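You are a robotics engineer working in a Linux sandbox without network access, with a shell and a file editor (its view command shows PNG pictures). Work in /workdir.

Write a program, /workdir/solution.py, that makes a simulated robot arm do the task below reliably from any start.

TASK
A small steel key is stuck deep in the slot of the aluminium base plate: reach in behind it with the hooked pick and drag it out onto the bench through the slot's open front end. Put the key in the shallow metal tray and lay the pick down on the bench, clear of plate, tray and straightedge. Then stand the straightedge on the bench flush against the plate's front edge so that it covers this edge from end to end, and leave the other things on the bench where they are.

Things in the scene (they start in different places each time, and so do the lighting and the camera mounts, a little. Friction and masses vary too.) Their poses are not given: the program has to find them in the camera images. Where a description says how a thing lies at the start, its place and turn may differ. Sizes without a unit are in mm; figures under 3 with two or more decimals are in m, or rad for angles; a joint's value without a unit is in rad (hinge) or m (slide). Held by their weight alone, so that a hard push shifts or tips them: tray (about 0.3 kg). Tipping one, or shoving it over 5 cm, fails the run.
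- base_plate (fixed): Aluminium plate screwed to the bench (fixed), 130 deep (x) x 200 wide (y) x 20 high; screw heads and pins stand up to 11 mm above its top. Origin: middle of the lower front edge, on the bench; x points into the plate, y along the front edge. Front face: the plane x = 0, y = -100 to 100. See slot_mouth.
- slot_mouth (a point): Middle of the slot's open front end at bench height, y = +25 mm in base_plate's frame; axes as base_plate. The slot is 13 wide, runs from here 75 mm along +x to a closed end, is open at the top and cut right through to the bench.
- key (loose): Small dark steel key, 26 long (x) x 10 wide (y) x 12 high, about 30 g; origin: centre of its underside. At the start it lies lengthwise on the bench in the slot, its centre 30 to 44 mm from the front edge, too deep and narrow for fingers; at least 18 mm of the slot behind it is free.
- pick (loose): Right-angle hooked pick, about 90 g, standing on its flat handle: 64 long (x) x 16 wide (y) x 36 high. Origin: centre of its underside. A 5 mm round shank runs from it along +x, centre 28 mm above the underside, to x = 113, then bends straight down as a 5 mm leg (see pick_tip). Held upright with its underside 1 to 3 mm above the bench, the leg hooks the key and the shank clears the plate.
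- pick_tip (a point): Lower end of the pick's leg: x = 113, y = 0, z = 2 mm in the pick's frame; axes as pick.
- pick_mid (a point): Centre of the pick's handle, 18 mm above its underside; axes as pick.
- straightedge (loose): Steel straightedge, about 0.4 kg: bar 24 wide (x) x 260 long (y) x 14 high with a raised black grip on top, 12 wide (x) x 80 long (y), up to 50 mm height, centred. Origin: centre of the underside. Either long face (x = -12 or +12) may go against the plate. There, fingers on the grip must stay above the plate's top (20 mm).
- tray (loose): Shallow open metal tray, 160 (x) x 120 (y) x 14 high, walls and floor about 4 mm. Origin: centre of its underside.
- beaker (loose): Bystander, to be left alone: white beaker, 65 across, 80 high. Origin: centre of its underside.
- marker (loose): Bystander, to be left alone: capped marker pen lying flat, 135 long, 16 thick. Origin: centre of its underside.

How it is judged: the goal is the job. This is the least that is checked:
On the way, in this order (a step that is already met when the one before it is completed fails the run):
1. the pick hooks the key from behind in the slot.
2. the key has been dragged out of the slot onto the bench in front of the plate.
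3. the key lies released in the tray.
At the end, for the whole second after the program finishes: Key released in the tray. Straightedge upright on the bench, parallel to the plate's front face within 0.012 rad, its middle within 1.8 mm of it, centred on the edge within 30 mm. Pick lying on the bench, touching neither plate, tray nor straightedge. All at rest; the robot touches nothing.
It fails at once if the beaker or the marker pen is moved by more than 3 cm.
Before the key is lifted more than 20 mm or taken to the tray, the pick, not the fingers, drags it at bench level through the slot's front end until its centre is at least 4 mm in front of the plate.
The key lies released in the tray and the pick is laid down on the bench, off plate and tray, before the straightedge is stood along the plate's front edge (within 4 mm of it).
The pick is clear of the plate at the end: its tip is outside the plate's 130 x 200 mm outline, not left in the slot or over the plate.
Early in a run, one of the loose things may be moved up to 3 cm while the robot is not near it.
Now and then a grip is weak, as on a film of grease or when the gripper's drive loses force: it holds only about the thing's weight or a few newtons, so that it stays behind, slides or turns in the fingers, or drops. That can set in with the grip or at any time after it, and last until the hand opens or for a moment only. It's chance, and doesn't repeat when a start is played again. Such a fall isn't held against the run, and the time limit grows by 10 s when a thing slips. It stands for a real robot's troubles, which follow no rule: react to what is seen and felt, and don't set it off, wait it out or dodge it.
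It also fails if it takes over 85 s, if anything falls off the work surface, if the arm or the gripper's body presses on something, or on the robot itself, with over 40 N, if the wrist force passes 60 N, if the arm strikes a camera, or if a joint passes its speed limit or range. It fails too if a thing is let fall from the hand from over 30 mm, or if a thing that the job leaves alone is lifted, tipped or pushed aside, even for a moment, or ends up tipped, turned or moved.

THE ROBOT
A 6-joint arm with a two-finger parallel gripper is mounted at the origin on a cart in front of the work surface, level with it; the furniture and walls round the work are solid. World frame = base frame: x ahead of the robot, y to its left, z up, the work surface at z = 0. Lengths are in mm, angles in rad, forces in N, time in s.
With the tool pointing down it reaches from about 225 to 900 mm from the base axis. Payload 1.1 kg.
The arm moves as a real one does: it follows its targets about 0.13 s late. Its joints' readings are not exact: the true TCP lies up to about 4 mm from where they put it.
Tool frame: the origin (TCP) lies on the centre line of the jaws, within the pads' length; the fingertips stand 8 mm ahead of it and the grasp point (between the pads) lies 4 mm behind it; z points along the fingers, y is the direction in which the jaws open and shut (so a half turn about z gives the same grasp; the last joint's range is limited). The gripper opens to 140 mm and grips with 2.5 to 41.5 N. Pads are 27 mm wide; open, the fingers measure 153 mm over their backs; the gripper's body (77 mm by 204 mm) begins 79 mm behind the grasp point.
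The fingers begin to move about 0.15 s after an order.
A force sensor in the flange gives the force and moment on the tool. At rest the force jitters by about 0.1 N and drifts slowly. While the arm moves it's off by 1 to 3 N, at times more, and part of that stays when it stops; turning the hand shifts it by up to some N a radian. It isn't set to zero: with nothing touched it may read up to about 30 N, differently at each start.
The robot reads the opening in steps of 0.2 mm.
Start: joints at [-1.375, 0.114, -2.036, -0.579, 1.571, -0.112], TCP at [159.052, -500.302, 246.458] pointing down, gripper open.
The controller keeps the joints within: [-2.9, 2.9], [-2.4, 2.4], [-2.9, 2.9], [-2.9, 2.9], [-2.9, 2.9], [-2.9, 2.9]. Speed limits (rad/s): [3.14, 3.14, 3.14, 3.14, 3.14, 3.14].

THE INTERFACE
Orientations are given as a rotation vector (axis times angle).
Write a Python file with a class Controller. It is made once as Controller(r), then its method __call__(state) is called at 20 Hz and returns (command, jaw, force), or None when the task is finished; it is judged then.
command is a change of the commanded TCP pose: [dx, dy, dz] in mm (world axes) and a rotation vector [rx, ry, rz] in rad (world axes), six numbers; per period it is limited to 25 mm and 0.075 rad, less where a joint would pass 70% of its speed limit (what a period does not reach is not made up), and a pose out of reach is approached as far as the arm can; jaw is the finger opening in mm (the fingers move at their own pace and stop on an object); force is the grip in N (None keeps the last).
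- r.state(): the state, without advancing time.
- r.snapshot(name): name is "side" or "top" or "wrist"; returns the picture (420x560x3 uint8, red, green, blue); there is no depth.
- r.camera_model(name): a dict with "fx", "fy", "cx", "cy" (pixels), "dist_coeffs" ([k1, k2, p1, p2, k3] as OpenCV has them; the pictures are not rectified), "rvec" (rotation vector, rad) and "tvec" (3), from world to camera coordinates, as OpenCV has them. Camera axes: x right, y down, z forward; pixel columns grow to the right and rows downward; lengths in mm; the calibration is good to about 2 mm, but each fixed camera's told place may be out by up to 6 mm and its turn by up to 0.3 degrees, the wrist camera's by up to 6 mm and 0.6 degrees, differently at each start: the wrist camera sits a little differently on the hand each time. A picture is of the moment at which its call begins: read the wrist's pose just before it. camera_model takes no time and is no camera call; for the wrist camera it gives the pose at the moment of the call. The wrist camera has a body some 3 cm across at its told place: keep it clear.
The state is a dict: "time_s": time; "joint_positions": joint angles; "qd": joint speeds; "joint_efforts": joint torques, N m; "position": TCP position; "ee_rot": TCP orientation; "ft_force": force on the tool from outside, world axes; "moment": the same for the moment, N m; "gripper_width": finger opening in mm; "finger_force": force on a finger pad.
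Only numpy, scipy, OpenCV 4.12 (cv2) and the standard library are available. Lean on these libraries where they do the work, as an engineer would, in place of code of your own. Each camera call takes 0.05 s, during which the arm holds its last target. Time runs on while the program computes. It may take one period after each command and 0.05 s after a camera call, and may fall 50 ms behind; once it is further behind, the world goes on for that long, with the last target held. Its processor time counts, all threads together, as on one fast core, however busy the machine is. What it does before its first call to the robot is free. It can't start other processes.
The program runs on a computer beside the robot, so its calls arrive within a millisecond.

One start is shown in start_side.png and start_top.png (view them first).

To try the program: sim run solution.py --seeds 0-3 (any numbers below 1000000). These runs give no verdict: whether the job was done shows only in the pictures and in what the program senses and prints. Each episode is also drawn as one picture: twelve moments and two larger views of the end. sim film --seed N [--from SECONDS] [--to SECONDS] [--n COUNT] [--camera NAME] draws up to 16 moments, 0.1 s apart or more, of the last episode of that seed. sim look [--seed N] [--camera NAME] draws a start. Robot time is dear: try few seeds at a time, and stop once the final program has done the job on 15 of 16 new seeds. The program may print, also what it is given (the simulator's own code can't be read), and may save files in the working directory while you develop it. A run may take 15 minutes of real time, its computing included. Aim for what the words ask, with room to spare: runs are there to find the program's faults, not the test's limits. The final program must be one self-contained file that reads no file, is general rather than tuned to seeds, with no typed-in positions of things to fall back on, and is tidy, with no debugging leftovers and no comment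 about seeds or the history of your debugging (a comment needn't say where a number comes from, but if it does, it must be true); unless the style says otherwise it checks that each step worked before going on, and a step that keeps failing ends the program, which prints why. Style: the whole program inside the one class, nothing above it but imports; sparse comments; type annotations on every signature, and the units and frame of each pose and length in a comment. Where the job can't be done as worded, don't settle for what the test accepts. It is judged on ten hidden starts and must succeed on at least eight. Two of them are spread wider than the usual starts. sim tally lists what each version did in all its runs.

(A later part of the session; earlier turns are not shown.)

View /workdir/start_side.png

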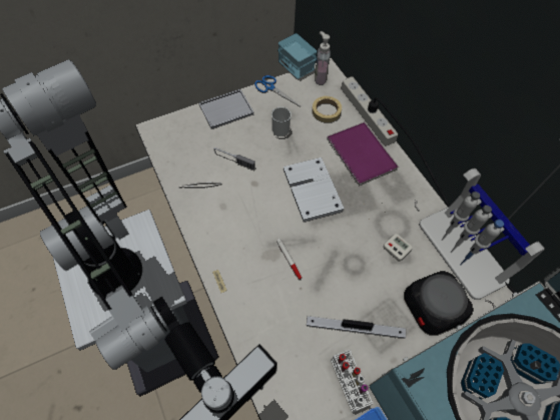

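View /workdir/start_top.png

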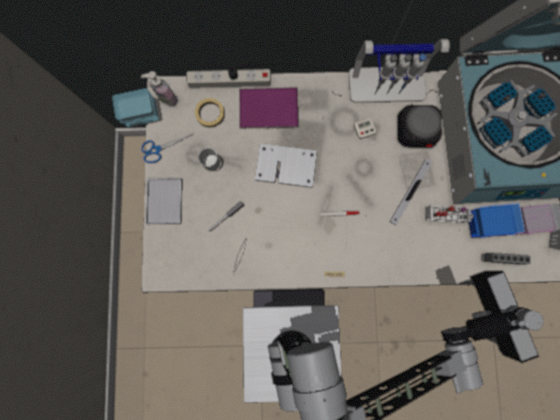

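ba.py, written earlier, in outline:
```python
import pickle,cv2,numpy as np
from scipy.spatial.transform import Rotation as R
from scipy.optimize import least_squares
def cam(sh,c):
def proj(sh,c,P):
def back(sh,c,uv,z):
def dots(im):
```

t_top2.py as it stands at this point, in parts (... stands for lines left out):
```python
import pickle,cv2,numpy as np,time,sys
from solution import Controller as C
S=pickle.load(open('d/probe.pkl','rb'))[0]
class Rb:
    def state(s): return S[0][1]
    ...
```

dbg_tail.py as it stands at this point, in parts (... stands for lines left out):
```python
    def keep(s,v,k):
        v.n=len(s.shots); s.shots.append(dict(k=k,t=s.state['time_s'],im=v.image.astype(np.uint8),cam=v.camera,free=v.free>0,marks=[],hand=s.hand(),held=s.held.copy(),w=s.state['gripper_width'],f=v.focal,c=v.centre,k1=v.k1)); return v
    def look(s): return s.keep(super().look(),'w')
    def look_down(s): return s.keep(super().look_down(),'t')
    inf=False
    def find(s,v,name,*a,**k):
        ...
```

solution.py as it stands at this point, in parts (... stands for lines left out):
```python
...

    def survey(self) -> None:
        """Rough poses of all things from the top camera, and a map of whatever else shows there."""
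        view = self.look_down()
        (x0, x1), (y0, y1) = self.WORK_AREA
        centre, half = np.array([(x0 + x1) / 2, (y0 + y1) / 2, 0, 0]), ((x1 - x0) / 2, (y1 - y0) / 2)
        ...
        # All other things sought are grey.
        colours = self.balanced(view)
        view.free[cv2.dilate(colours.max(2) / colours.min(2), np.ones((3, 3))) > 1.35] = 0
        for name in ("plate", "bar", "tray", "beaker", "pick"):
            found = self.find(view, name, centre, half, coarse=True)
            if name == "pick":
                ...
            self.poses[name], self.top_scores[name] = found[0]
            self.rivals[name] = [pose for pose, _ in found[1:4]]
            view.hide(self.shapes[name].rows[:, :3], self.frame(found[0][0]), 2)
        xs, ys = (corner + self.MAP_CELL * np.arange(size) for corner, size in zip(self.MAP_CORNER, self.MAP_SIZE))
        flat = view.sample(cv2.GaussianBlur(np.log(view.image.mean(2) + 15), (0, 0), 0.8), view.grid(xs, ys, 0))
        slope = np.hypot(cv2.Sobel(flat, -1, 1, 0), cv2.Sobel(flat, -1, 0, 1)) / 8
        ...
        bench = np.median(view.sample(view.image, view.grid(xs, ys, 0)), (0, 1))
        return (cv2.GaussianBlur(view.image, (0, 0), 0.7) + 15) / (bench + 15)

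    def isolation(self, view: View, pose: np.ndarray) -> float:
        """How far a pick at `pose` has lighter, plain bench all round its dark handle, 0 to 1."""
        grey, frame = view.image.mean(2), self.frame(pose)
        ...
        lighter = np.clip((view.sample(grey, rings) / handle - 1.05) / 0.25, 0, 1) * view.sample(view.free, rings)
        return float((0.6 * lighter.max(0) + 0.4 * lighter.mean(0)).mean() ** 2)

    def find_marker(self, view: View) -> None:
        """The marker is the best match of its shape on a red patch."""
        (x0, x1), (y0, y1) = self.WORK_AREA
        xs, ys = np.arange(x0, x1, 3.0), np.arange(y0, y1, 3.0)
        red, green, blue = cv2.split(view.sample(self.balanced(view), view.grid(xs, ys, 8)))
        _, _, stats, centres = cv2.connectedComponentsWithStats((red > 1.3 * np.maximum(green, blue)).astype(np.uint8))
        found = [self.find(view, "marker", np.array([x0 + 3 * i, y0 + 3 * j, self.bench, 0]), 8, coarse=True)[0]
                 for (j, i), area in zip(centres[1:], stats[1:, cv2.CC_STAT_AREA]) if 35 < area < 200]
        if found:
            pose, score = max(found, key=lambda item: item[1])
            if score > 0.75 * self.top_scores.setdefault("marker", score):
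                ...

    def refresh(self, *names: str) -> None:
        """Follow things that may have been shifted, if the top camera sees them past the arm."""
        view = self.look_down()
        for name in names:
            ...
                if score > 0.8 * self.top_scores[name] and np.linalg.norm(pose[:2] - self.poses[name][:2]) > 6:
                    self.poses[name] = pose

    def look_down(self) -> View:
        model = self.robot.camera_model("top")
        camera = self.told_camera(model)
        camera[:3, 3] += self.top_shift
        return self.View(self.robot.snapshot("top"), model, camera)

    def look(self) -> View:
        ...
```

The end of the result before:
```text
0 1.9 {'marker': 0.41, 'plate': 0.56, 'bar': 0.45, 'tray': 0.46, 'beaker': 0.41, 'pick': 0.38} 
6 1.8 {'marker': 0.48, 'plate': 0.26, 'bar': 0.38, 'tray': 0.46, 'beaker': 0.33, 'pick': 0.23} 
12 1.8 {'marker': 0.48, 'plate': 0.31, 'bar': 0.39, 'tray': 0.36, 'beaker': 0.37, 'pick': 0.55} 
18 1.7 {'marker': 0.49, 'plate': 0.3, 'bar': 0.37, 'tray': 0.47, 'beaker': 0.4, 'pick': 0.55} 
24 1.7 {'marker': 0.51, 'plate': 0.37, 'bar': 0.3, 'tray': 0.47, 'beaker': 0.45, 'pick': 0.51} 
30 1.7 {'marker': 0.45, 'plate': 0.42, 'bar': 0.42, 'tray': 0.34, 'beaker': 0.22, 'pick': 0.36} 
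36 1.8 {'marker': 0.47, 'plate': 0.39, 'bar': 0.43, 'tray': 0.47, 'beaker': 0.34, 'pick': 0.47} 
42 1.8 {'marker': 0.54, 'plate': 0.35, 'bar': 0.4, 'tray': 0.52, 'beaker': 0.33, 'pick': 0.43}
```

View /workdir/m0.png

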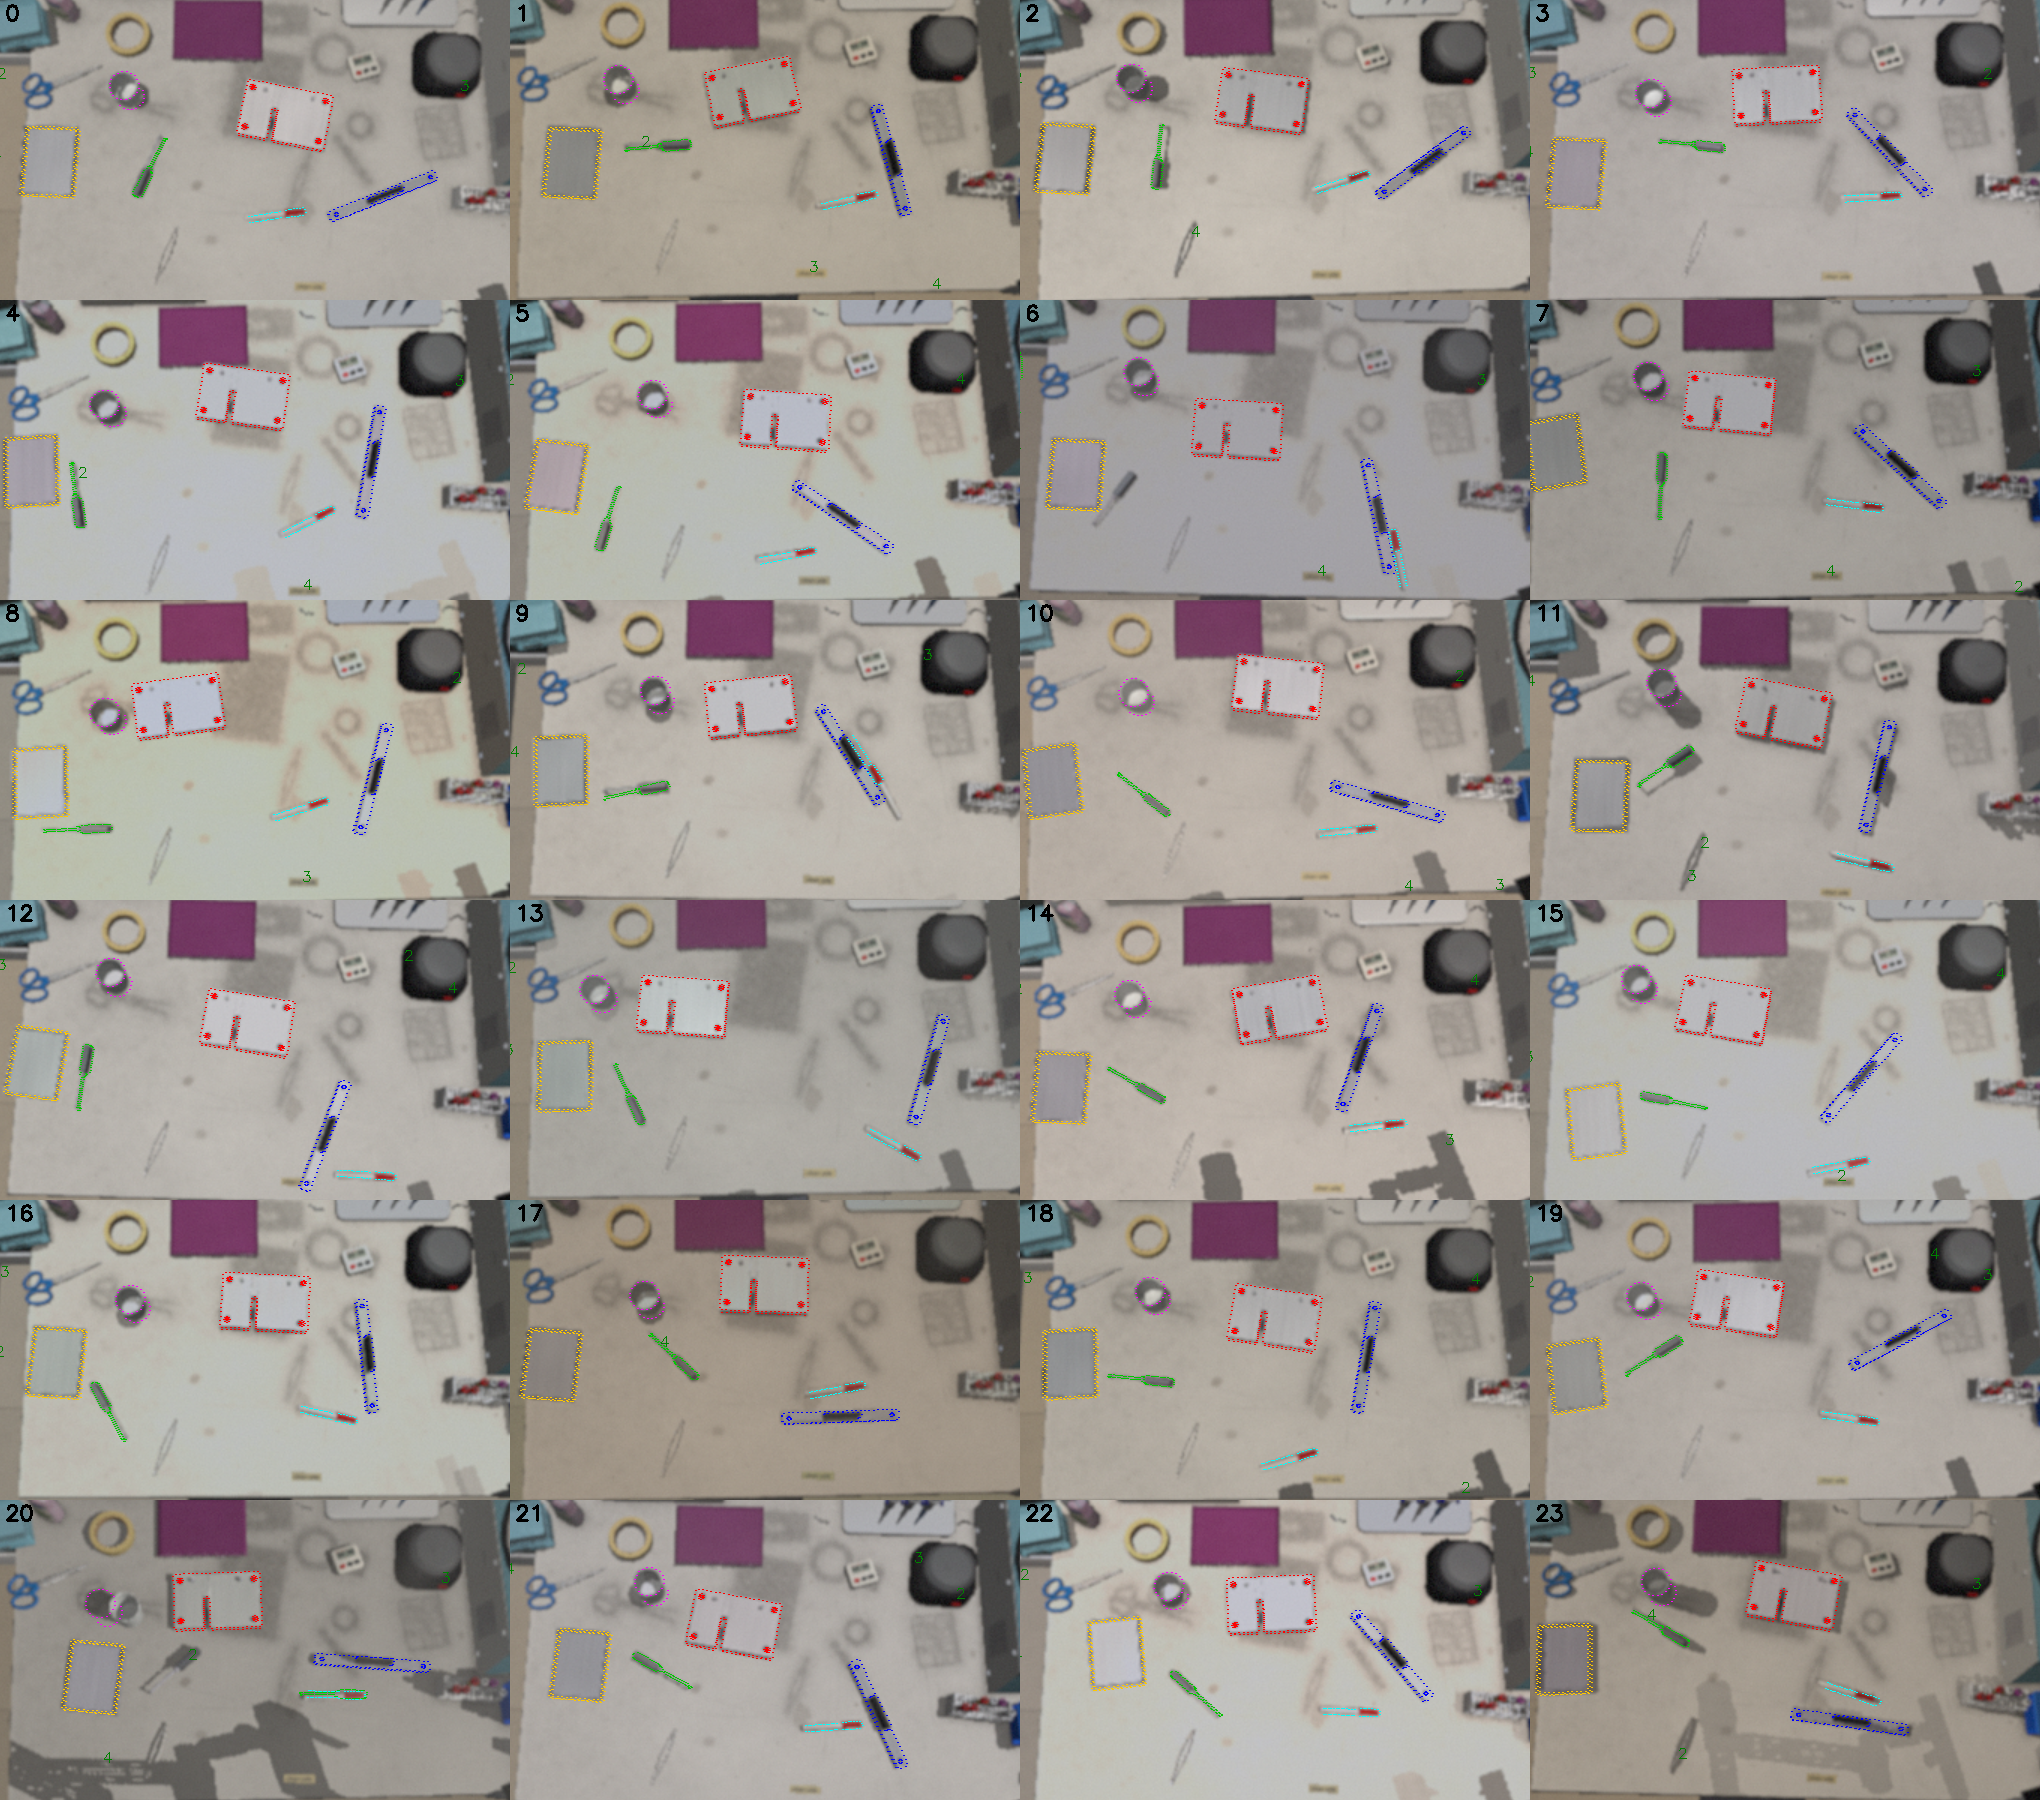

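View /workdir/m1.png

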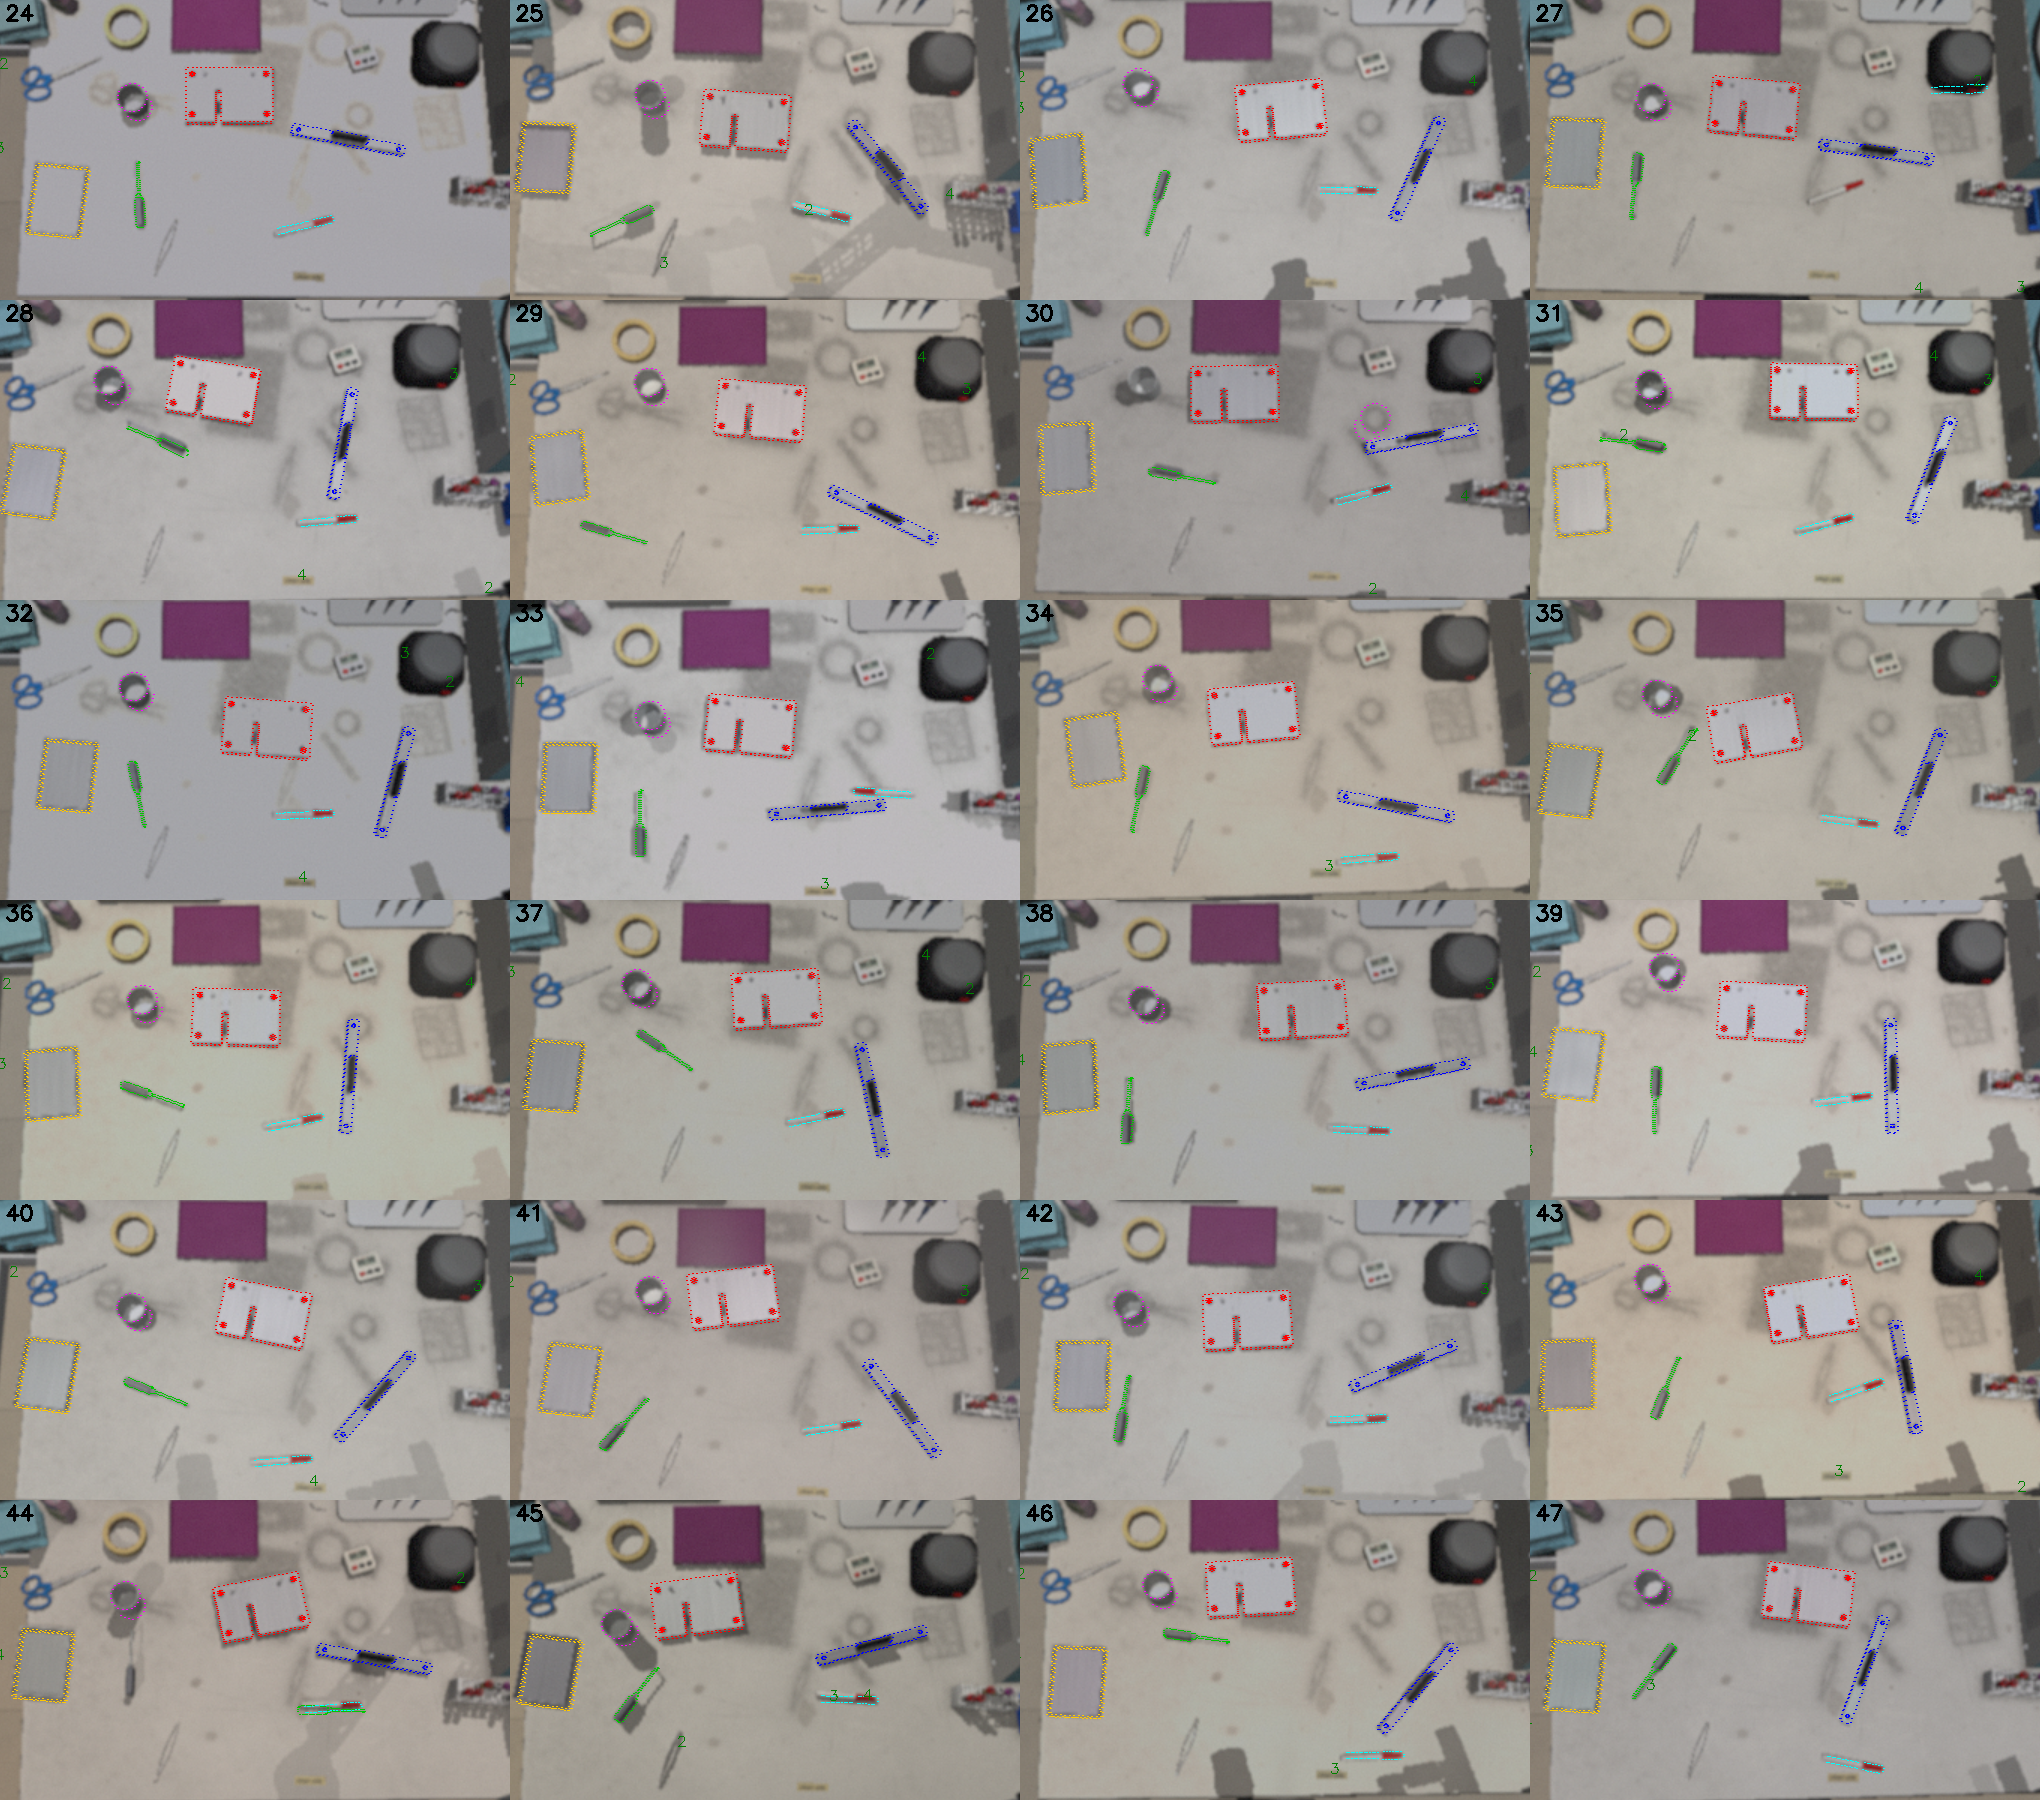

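```bash
cd /workdir; seq 0 95 | xargs -P1 -I{} sh -c 'f=$(sim look --seed {} --camera side | cut -d" " -f2); mv $f looks/side_{}.png'
cat > cams.py <<'E'
from ba import *
S=pickle.load(open('d/probe.pkl','rb'))[0]; sift=cv2.SIFT_create(contrastThreshold=.02); out={}
g=lambda im:cv2.createCLAHE(2,(4,4)).apply(cv2.resize(cv2.cvtColor(im,cv2.COLOR_RGB2GRAY),None,fx=2,fy=2))
for i,n in enumerate(('top','side')):
    sh=S[i]; m=sh[2]; k0,d0=sift.detectAndCompute(g(sh[3]),None); P=back(sh,np.zeros(6),np.array([k.pt for k in k0])/2-.25,10)
    ok=(P[:,0]>200)&(P[:,0]<950)&(abs(P[:,1])<750); P=P[ok];d0=d0[ok]; K=np.array([[m['fx'],0,m['cx']],[0,m['fy'],m['cy']],[0,0,1]])
    for s in range(96):
        k,d=sift.detectAndCompute(g(cv2.imread(f'looks/{n}_{s}.png')[...,::-1].copy()),None)
        M=[a for a,b in cv2.BFMatcher().knnMatch(d0,d,k=2) if a.distance<.8*b.distance]
        A=P[[a.queryIdx for a in M]];B=np.array([k[a.trainIdx].pt for a in M])/2-.25
        H,inl=cv2.findHomography(A[:,:2],B,cv2.RANSAC,1.5); inl=inl.ravel()>0
        _,rv,tv=cv2.solvePnP(A[inl],B[inl],K,m['dist_coeffs'],m['rvec'].copy().reshape(3,1),m['tvec'].copy().reshape(3,1),True)
        out[n,s]=dict(m,rvec=rv.ravel(),tvec=tv.ravel())
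pickle.dump(out,open('d/cams.pkl','wb'))
E
python3 cams.py
python3 - <<'E'
s=open('solution.py').read()
a=s.index('        for name in ("plate", "bar", "tray", "beaker", "pick"):'); b=s.index('        xs, ys = (corner + self.MAP_CELL')
s=s[:a]+'''        side = self.look_fixed("side")
        if "marker" in self.poses:
            view.hide(self.shapes["marker"].rows[:, :3], self.frame(self.poses["marker"]), 2)
        for name in ("plate", "bar", "tray", "beaker", "pick"):
            found = self.find_handles(view) if name == "pick" else self.find(view, name, centre, half, coarse=True)[:4]
            if not found:
                raise self.Failure(f"the top camera does not see the {name}")
            if name in ("beaker", "pick"):
                # Shadows and stains that look like these from above do not from the side.
                found.sort(key=lambda item: -item[1] * self.find(side, name, item[0], 12, 0.1, coarse=True)[0][1])
            self.poses[name], self.top_scores[name] = found[0]
            self.rivals[name] = [pose for pose, _ in found[1:4]]
            view.hide(self.shapes[name].rows[:, :3], self.frame(found[0][0]), 2)
'''+s[b:]
a=s.index('    def isolation(self'); b=s.index('    def find_marker')
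s=s[:a]+'''    def find_handles(self, view: View) -> list[tuple[np.ndarray, float]]:
        """Scored poses of the pick on dark patches that have lighter bench all round them."""
        xs, ys = (np.arange(*limits, 3.0) for limits in self.WORK_AREA)
        pixels = view.grid(xs, ys, 25)
        grey = np.log(view.sample(view.image.mean(2), pixels) + 15)
        disc = [cv2.getStructuringElement(cv2.MORPH_ELLIPSE, (size, size)) for size in (3, 19)]
        dark = cv2.morphologyEx(grey, cv2.MORPH_BLACKHAT, disc[1]) * view.sample(view.free, pixels)
        dark = cv2.GaussianBlur(cv2.morphologyEx(dark, cv2.MORPH_OPEN, disc[0]), (0, 0), 4)
        peaks = np.argwhere(dark == cv2.dilate(dark, disc[1]))
        ring = np.array([[(r * np.cos(a), r * np.sin(a), 0) for a in np.arange(24) * np.pi / 12] for r in (45, 55, 65)])
        patches = []
        for i, j in peaks[np.argsort(-dark[tuple(peaks.T)])[:20]]:
            place = np.array([xs[i], ys[j], 0, 0])
            around = view.project(ring, self.frame(place))
            light = np.clip((view.sample(self.balanced(view).mean(2), around) - 0.55) / 0.3, 0, 1)
            patches.append((place, min(dark[i, j], 0.2) * (light * view.sample(view.free, around)).mean() ** 2))
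        found = [(*self.find(view, "pick", place, 20, coarse=True)[0], score)
                 for place, score in sorted(patches, key=lambda item: -item[1])[:4]]
        return [(pose, match * score) for pose, match, score in found]

'''+s[b:]
s=s.replace('''    def look_down(self) -> View:
        model = self.robot.camera_model("top")''','''    def look_fixed(self, name: str) -> View:
        model = self.robot.camera_model(name)''').replace('self.robot.snapshot("top")','self.robot.snapshot(name)').replace('self.look_down()','self.look_fixed("top")')
s=s.replace('''        red, green, blue = cv2.split(view.sample(self.balanced(view), view.grid(xs, ys, 8)))
        _, _, stats, centres = cv2.connectedComponentsWithStats((red > 1.3 * np.maximum(green, blue)).astype(np.uint8))
''','''        red, green, blue = cv2.split(view.sample(self.balanced(view), view.grid(xs, ys, 8)))
        on_bench = cv2.blur(green, (25, 25)) > 0.66
        patches = (red > 1.3 * np.maximum(green, blue)) & on_bench
        _, _, stats, centres = cv2.connectedComponentsWithStats(patches.astype(np.uint8))
''')
open('solution.py','w').write(s)
s=open('dbg_tail.py').read().replace("def look_down(s): return s.keep(super().look_down(),'t')","def look_fixed(s,n): return s.keep(super().look_fixed(n),'t')")
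open('dbg_tail.py','w').write(s)
E
cat > t_top2.py <<'E'
import pickle,cv2,numpy as np,time,sys
from solution import Controller as C
from multiprocessing import Pool
S=pickle.load(open('d/probe.pkl','rb'))[0]; CM=pickle.load(open('d/cams.pkl','rb'))
class Rb:
    def __init__(s,k): s.k=k
    def state(s): return S[0][1]
    def camera_model(s,n): return S[2][2] if n=='wrist' else CM[n,s.k]
    def snapshot(s,n): return cv2.imread(f'looks/{n}_{s.k}.png')[...,::-1]
def one(s):
    r=Rb(s); c=C(r); t=time.process_time(); c.survey(); t=time.process_time()-t; v=c.look_fixed('top')
    o=cv2.resize(r.snapshot('top')[...,::-1],None,fx=1.5,fy=1.5)
    for (n,p),col in zip(list(c.poses.items())[::-1],((255,255,0),(0,0,255),(255,0,0),(0,200,255),(255,0,255),(0,200,0))[::-1]):
        F=c.frame(p)
        for q in v.project(c.shapes[n].seen_from(v.eye(F))[0],F): o[int(q[1]*1.5+.75):int(q[1]*1.5+2.75),int(q[0]*1.5+.75):int(q[0]*1.5+2.75)]=col
    for k,p in enumerate(c.rivals['pick']): cv2.putText(o,str(k+2),tuple((v.project(np.zeros((1,3)),c.frame(p))[0]*1.5).astype(int)),0,.5,(0,128,0),1)
    o=o[140:440,190:700].copy(); cv2.putText(o,str(s),(5,20),0,.7,(0,0,0),2); return cv2.resize(o,None,fx=.7,fy=.7,interpolation=cv2.INTER_AREA),t,c.poses
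R=Pool(4).map(one,range(96)); ims=[r[0] for r in R]; print(np.mean([r[1] for r in R])); pickle.dump([r[2] for r in R],open('d/poses.pkl','wb'))
for k in (0,1): cv2.imwrite(f'm{k}.png',np.vstack([np.hstack(ims[i:i+6]) for i in range(48*k,48*k+48,6)]))
E
OMP_NUM_THREADS=1 python3 t_top2.py
```

View /workdir/m0.png

View /workdir/m1.png

```text
1.927678657354167
```

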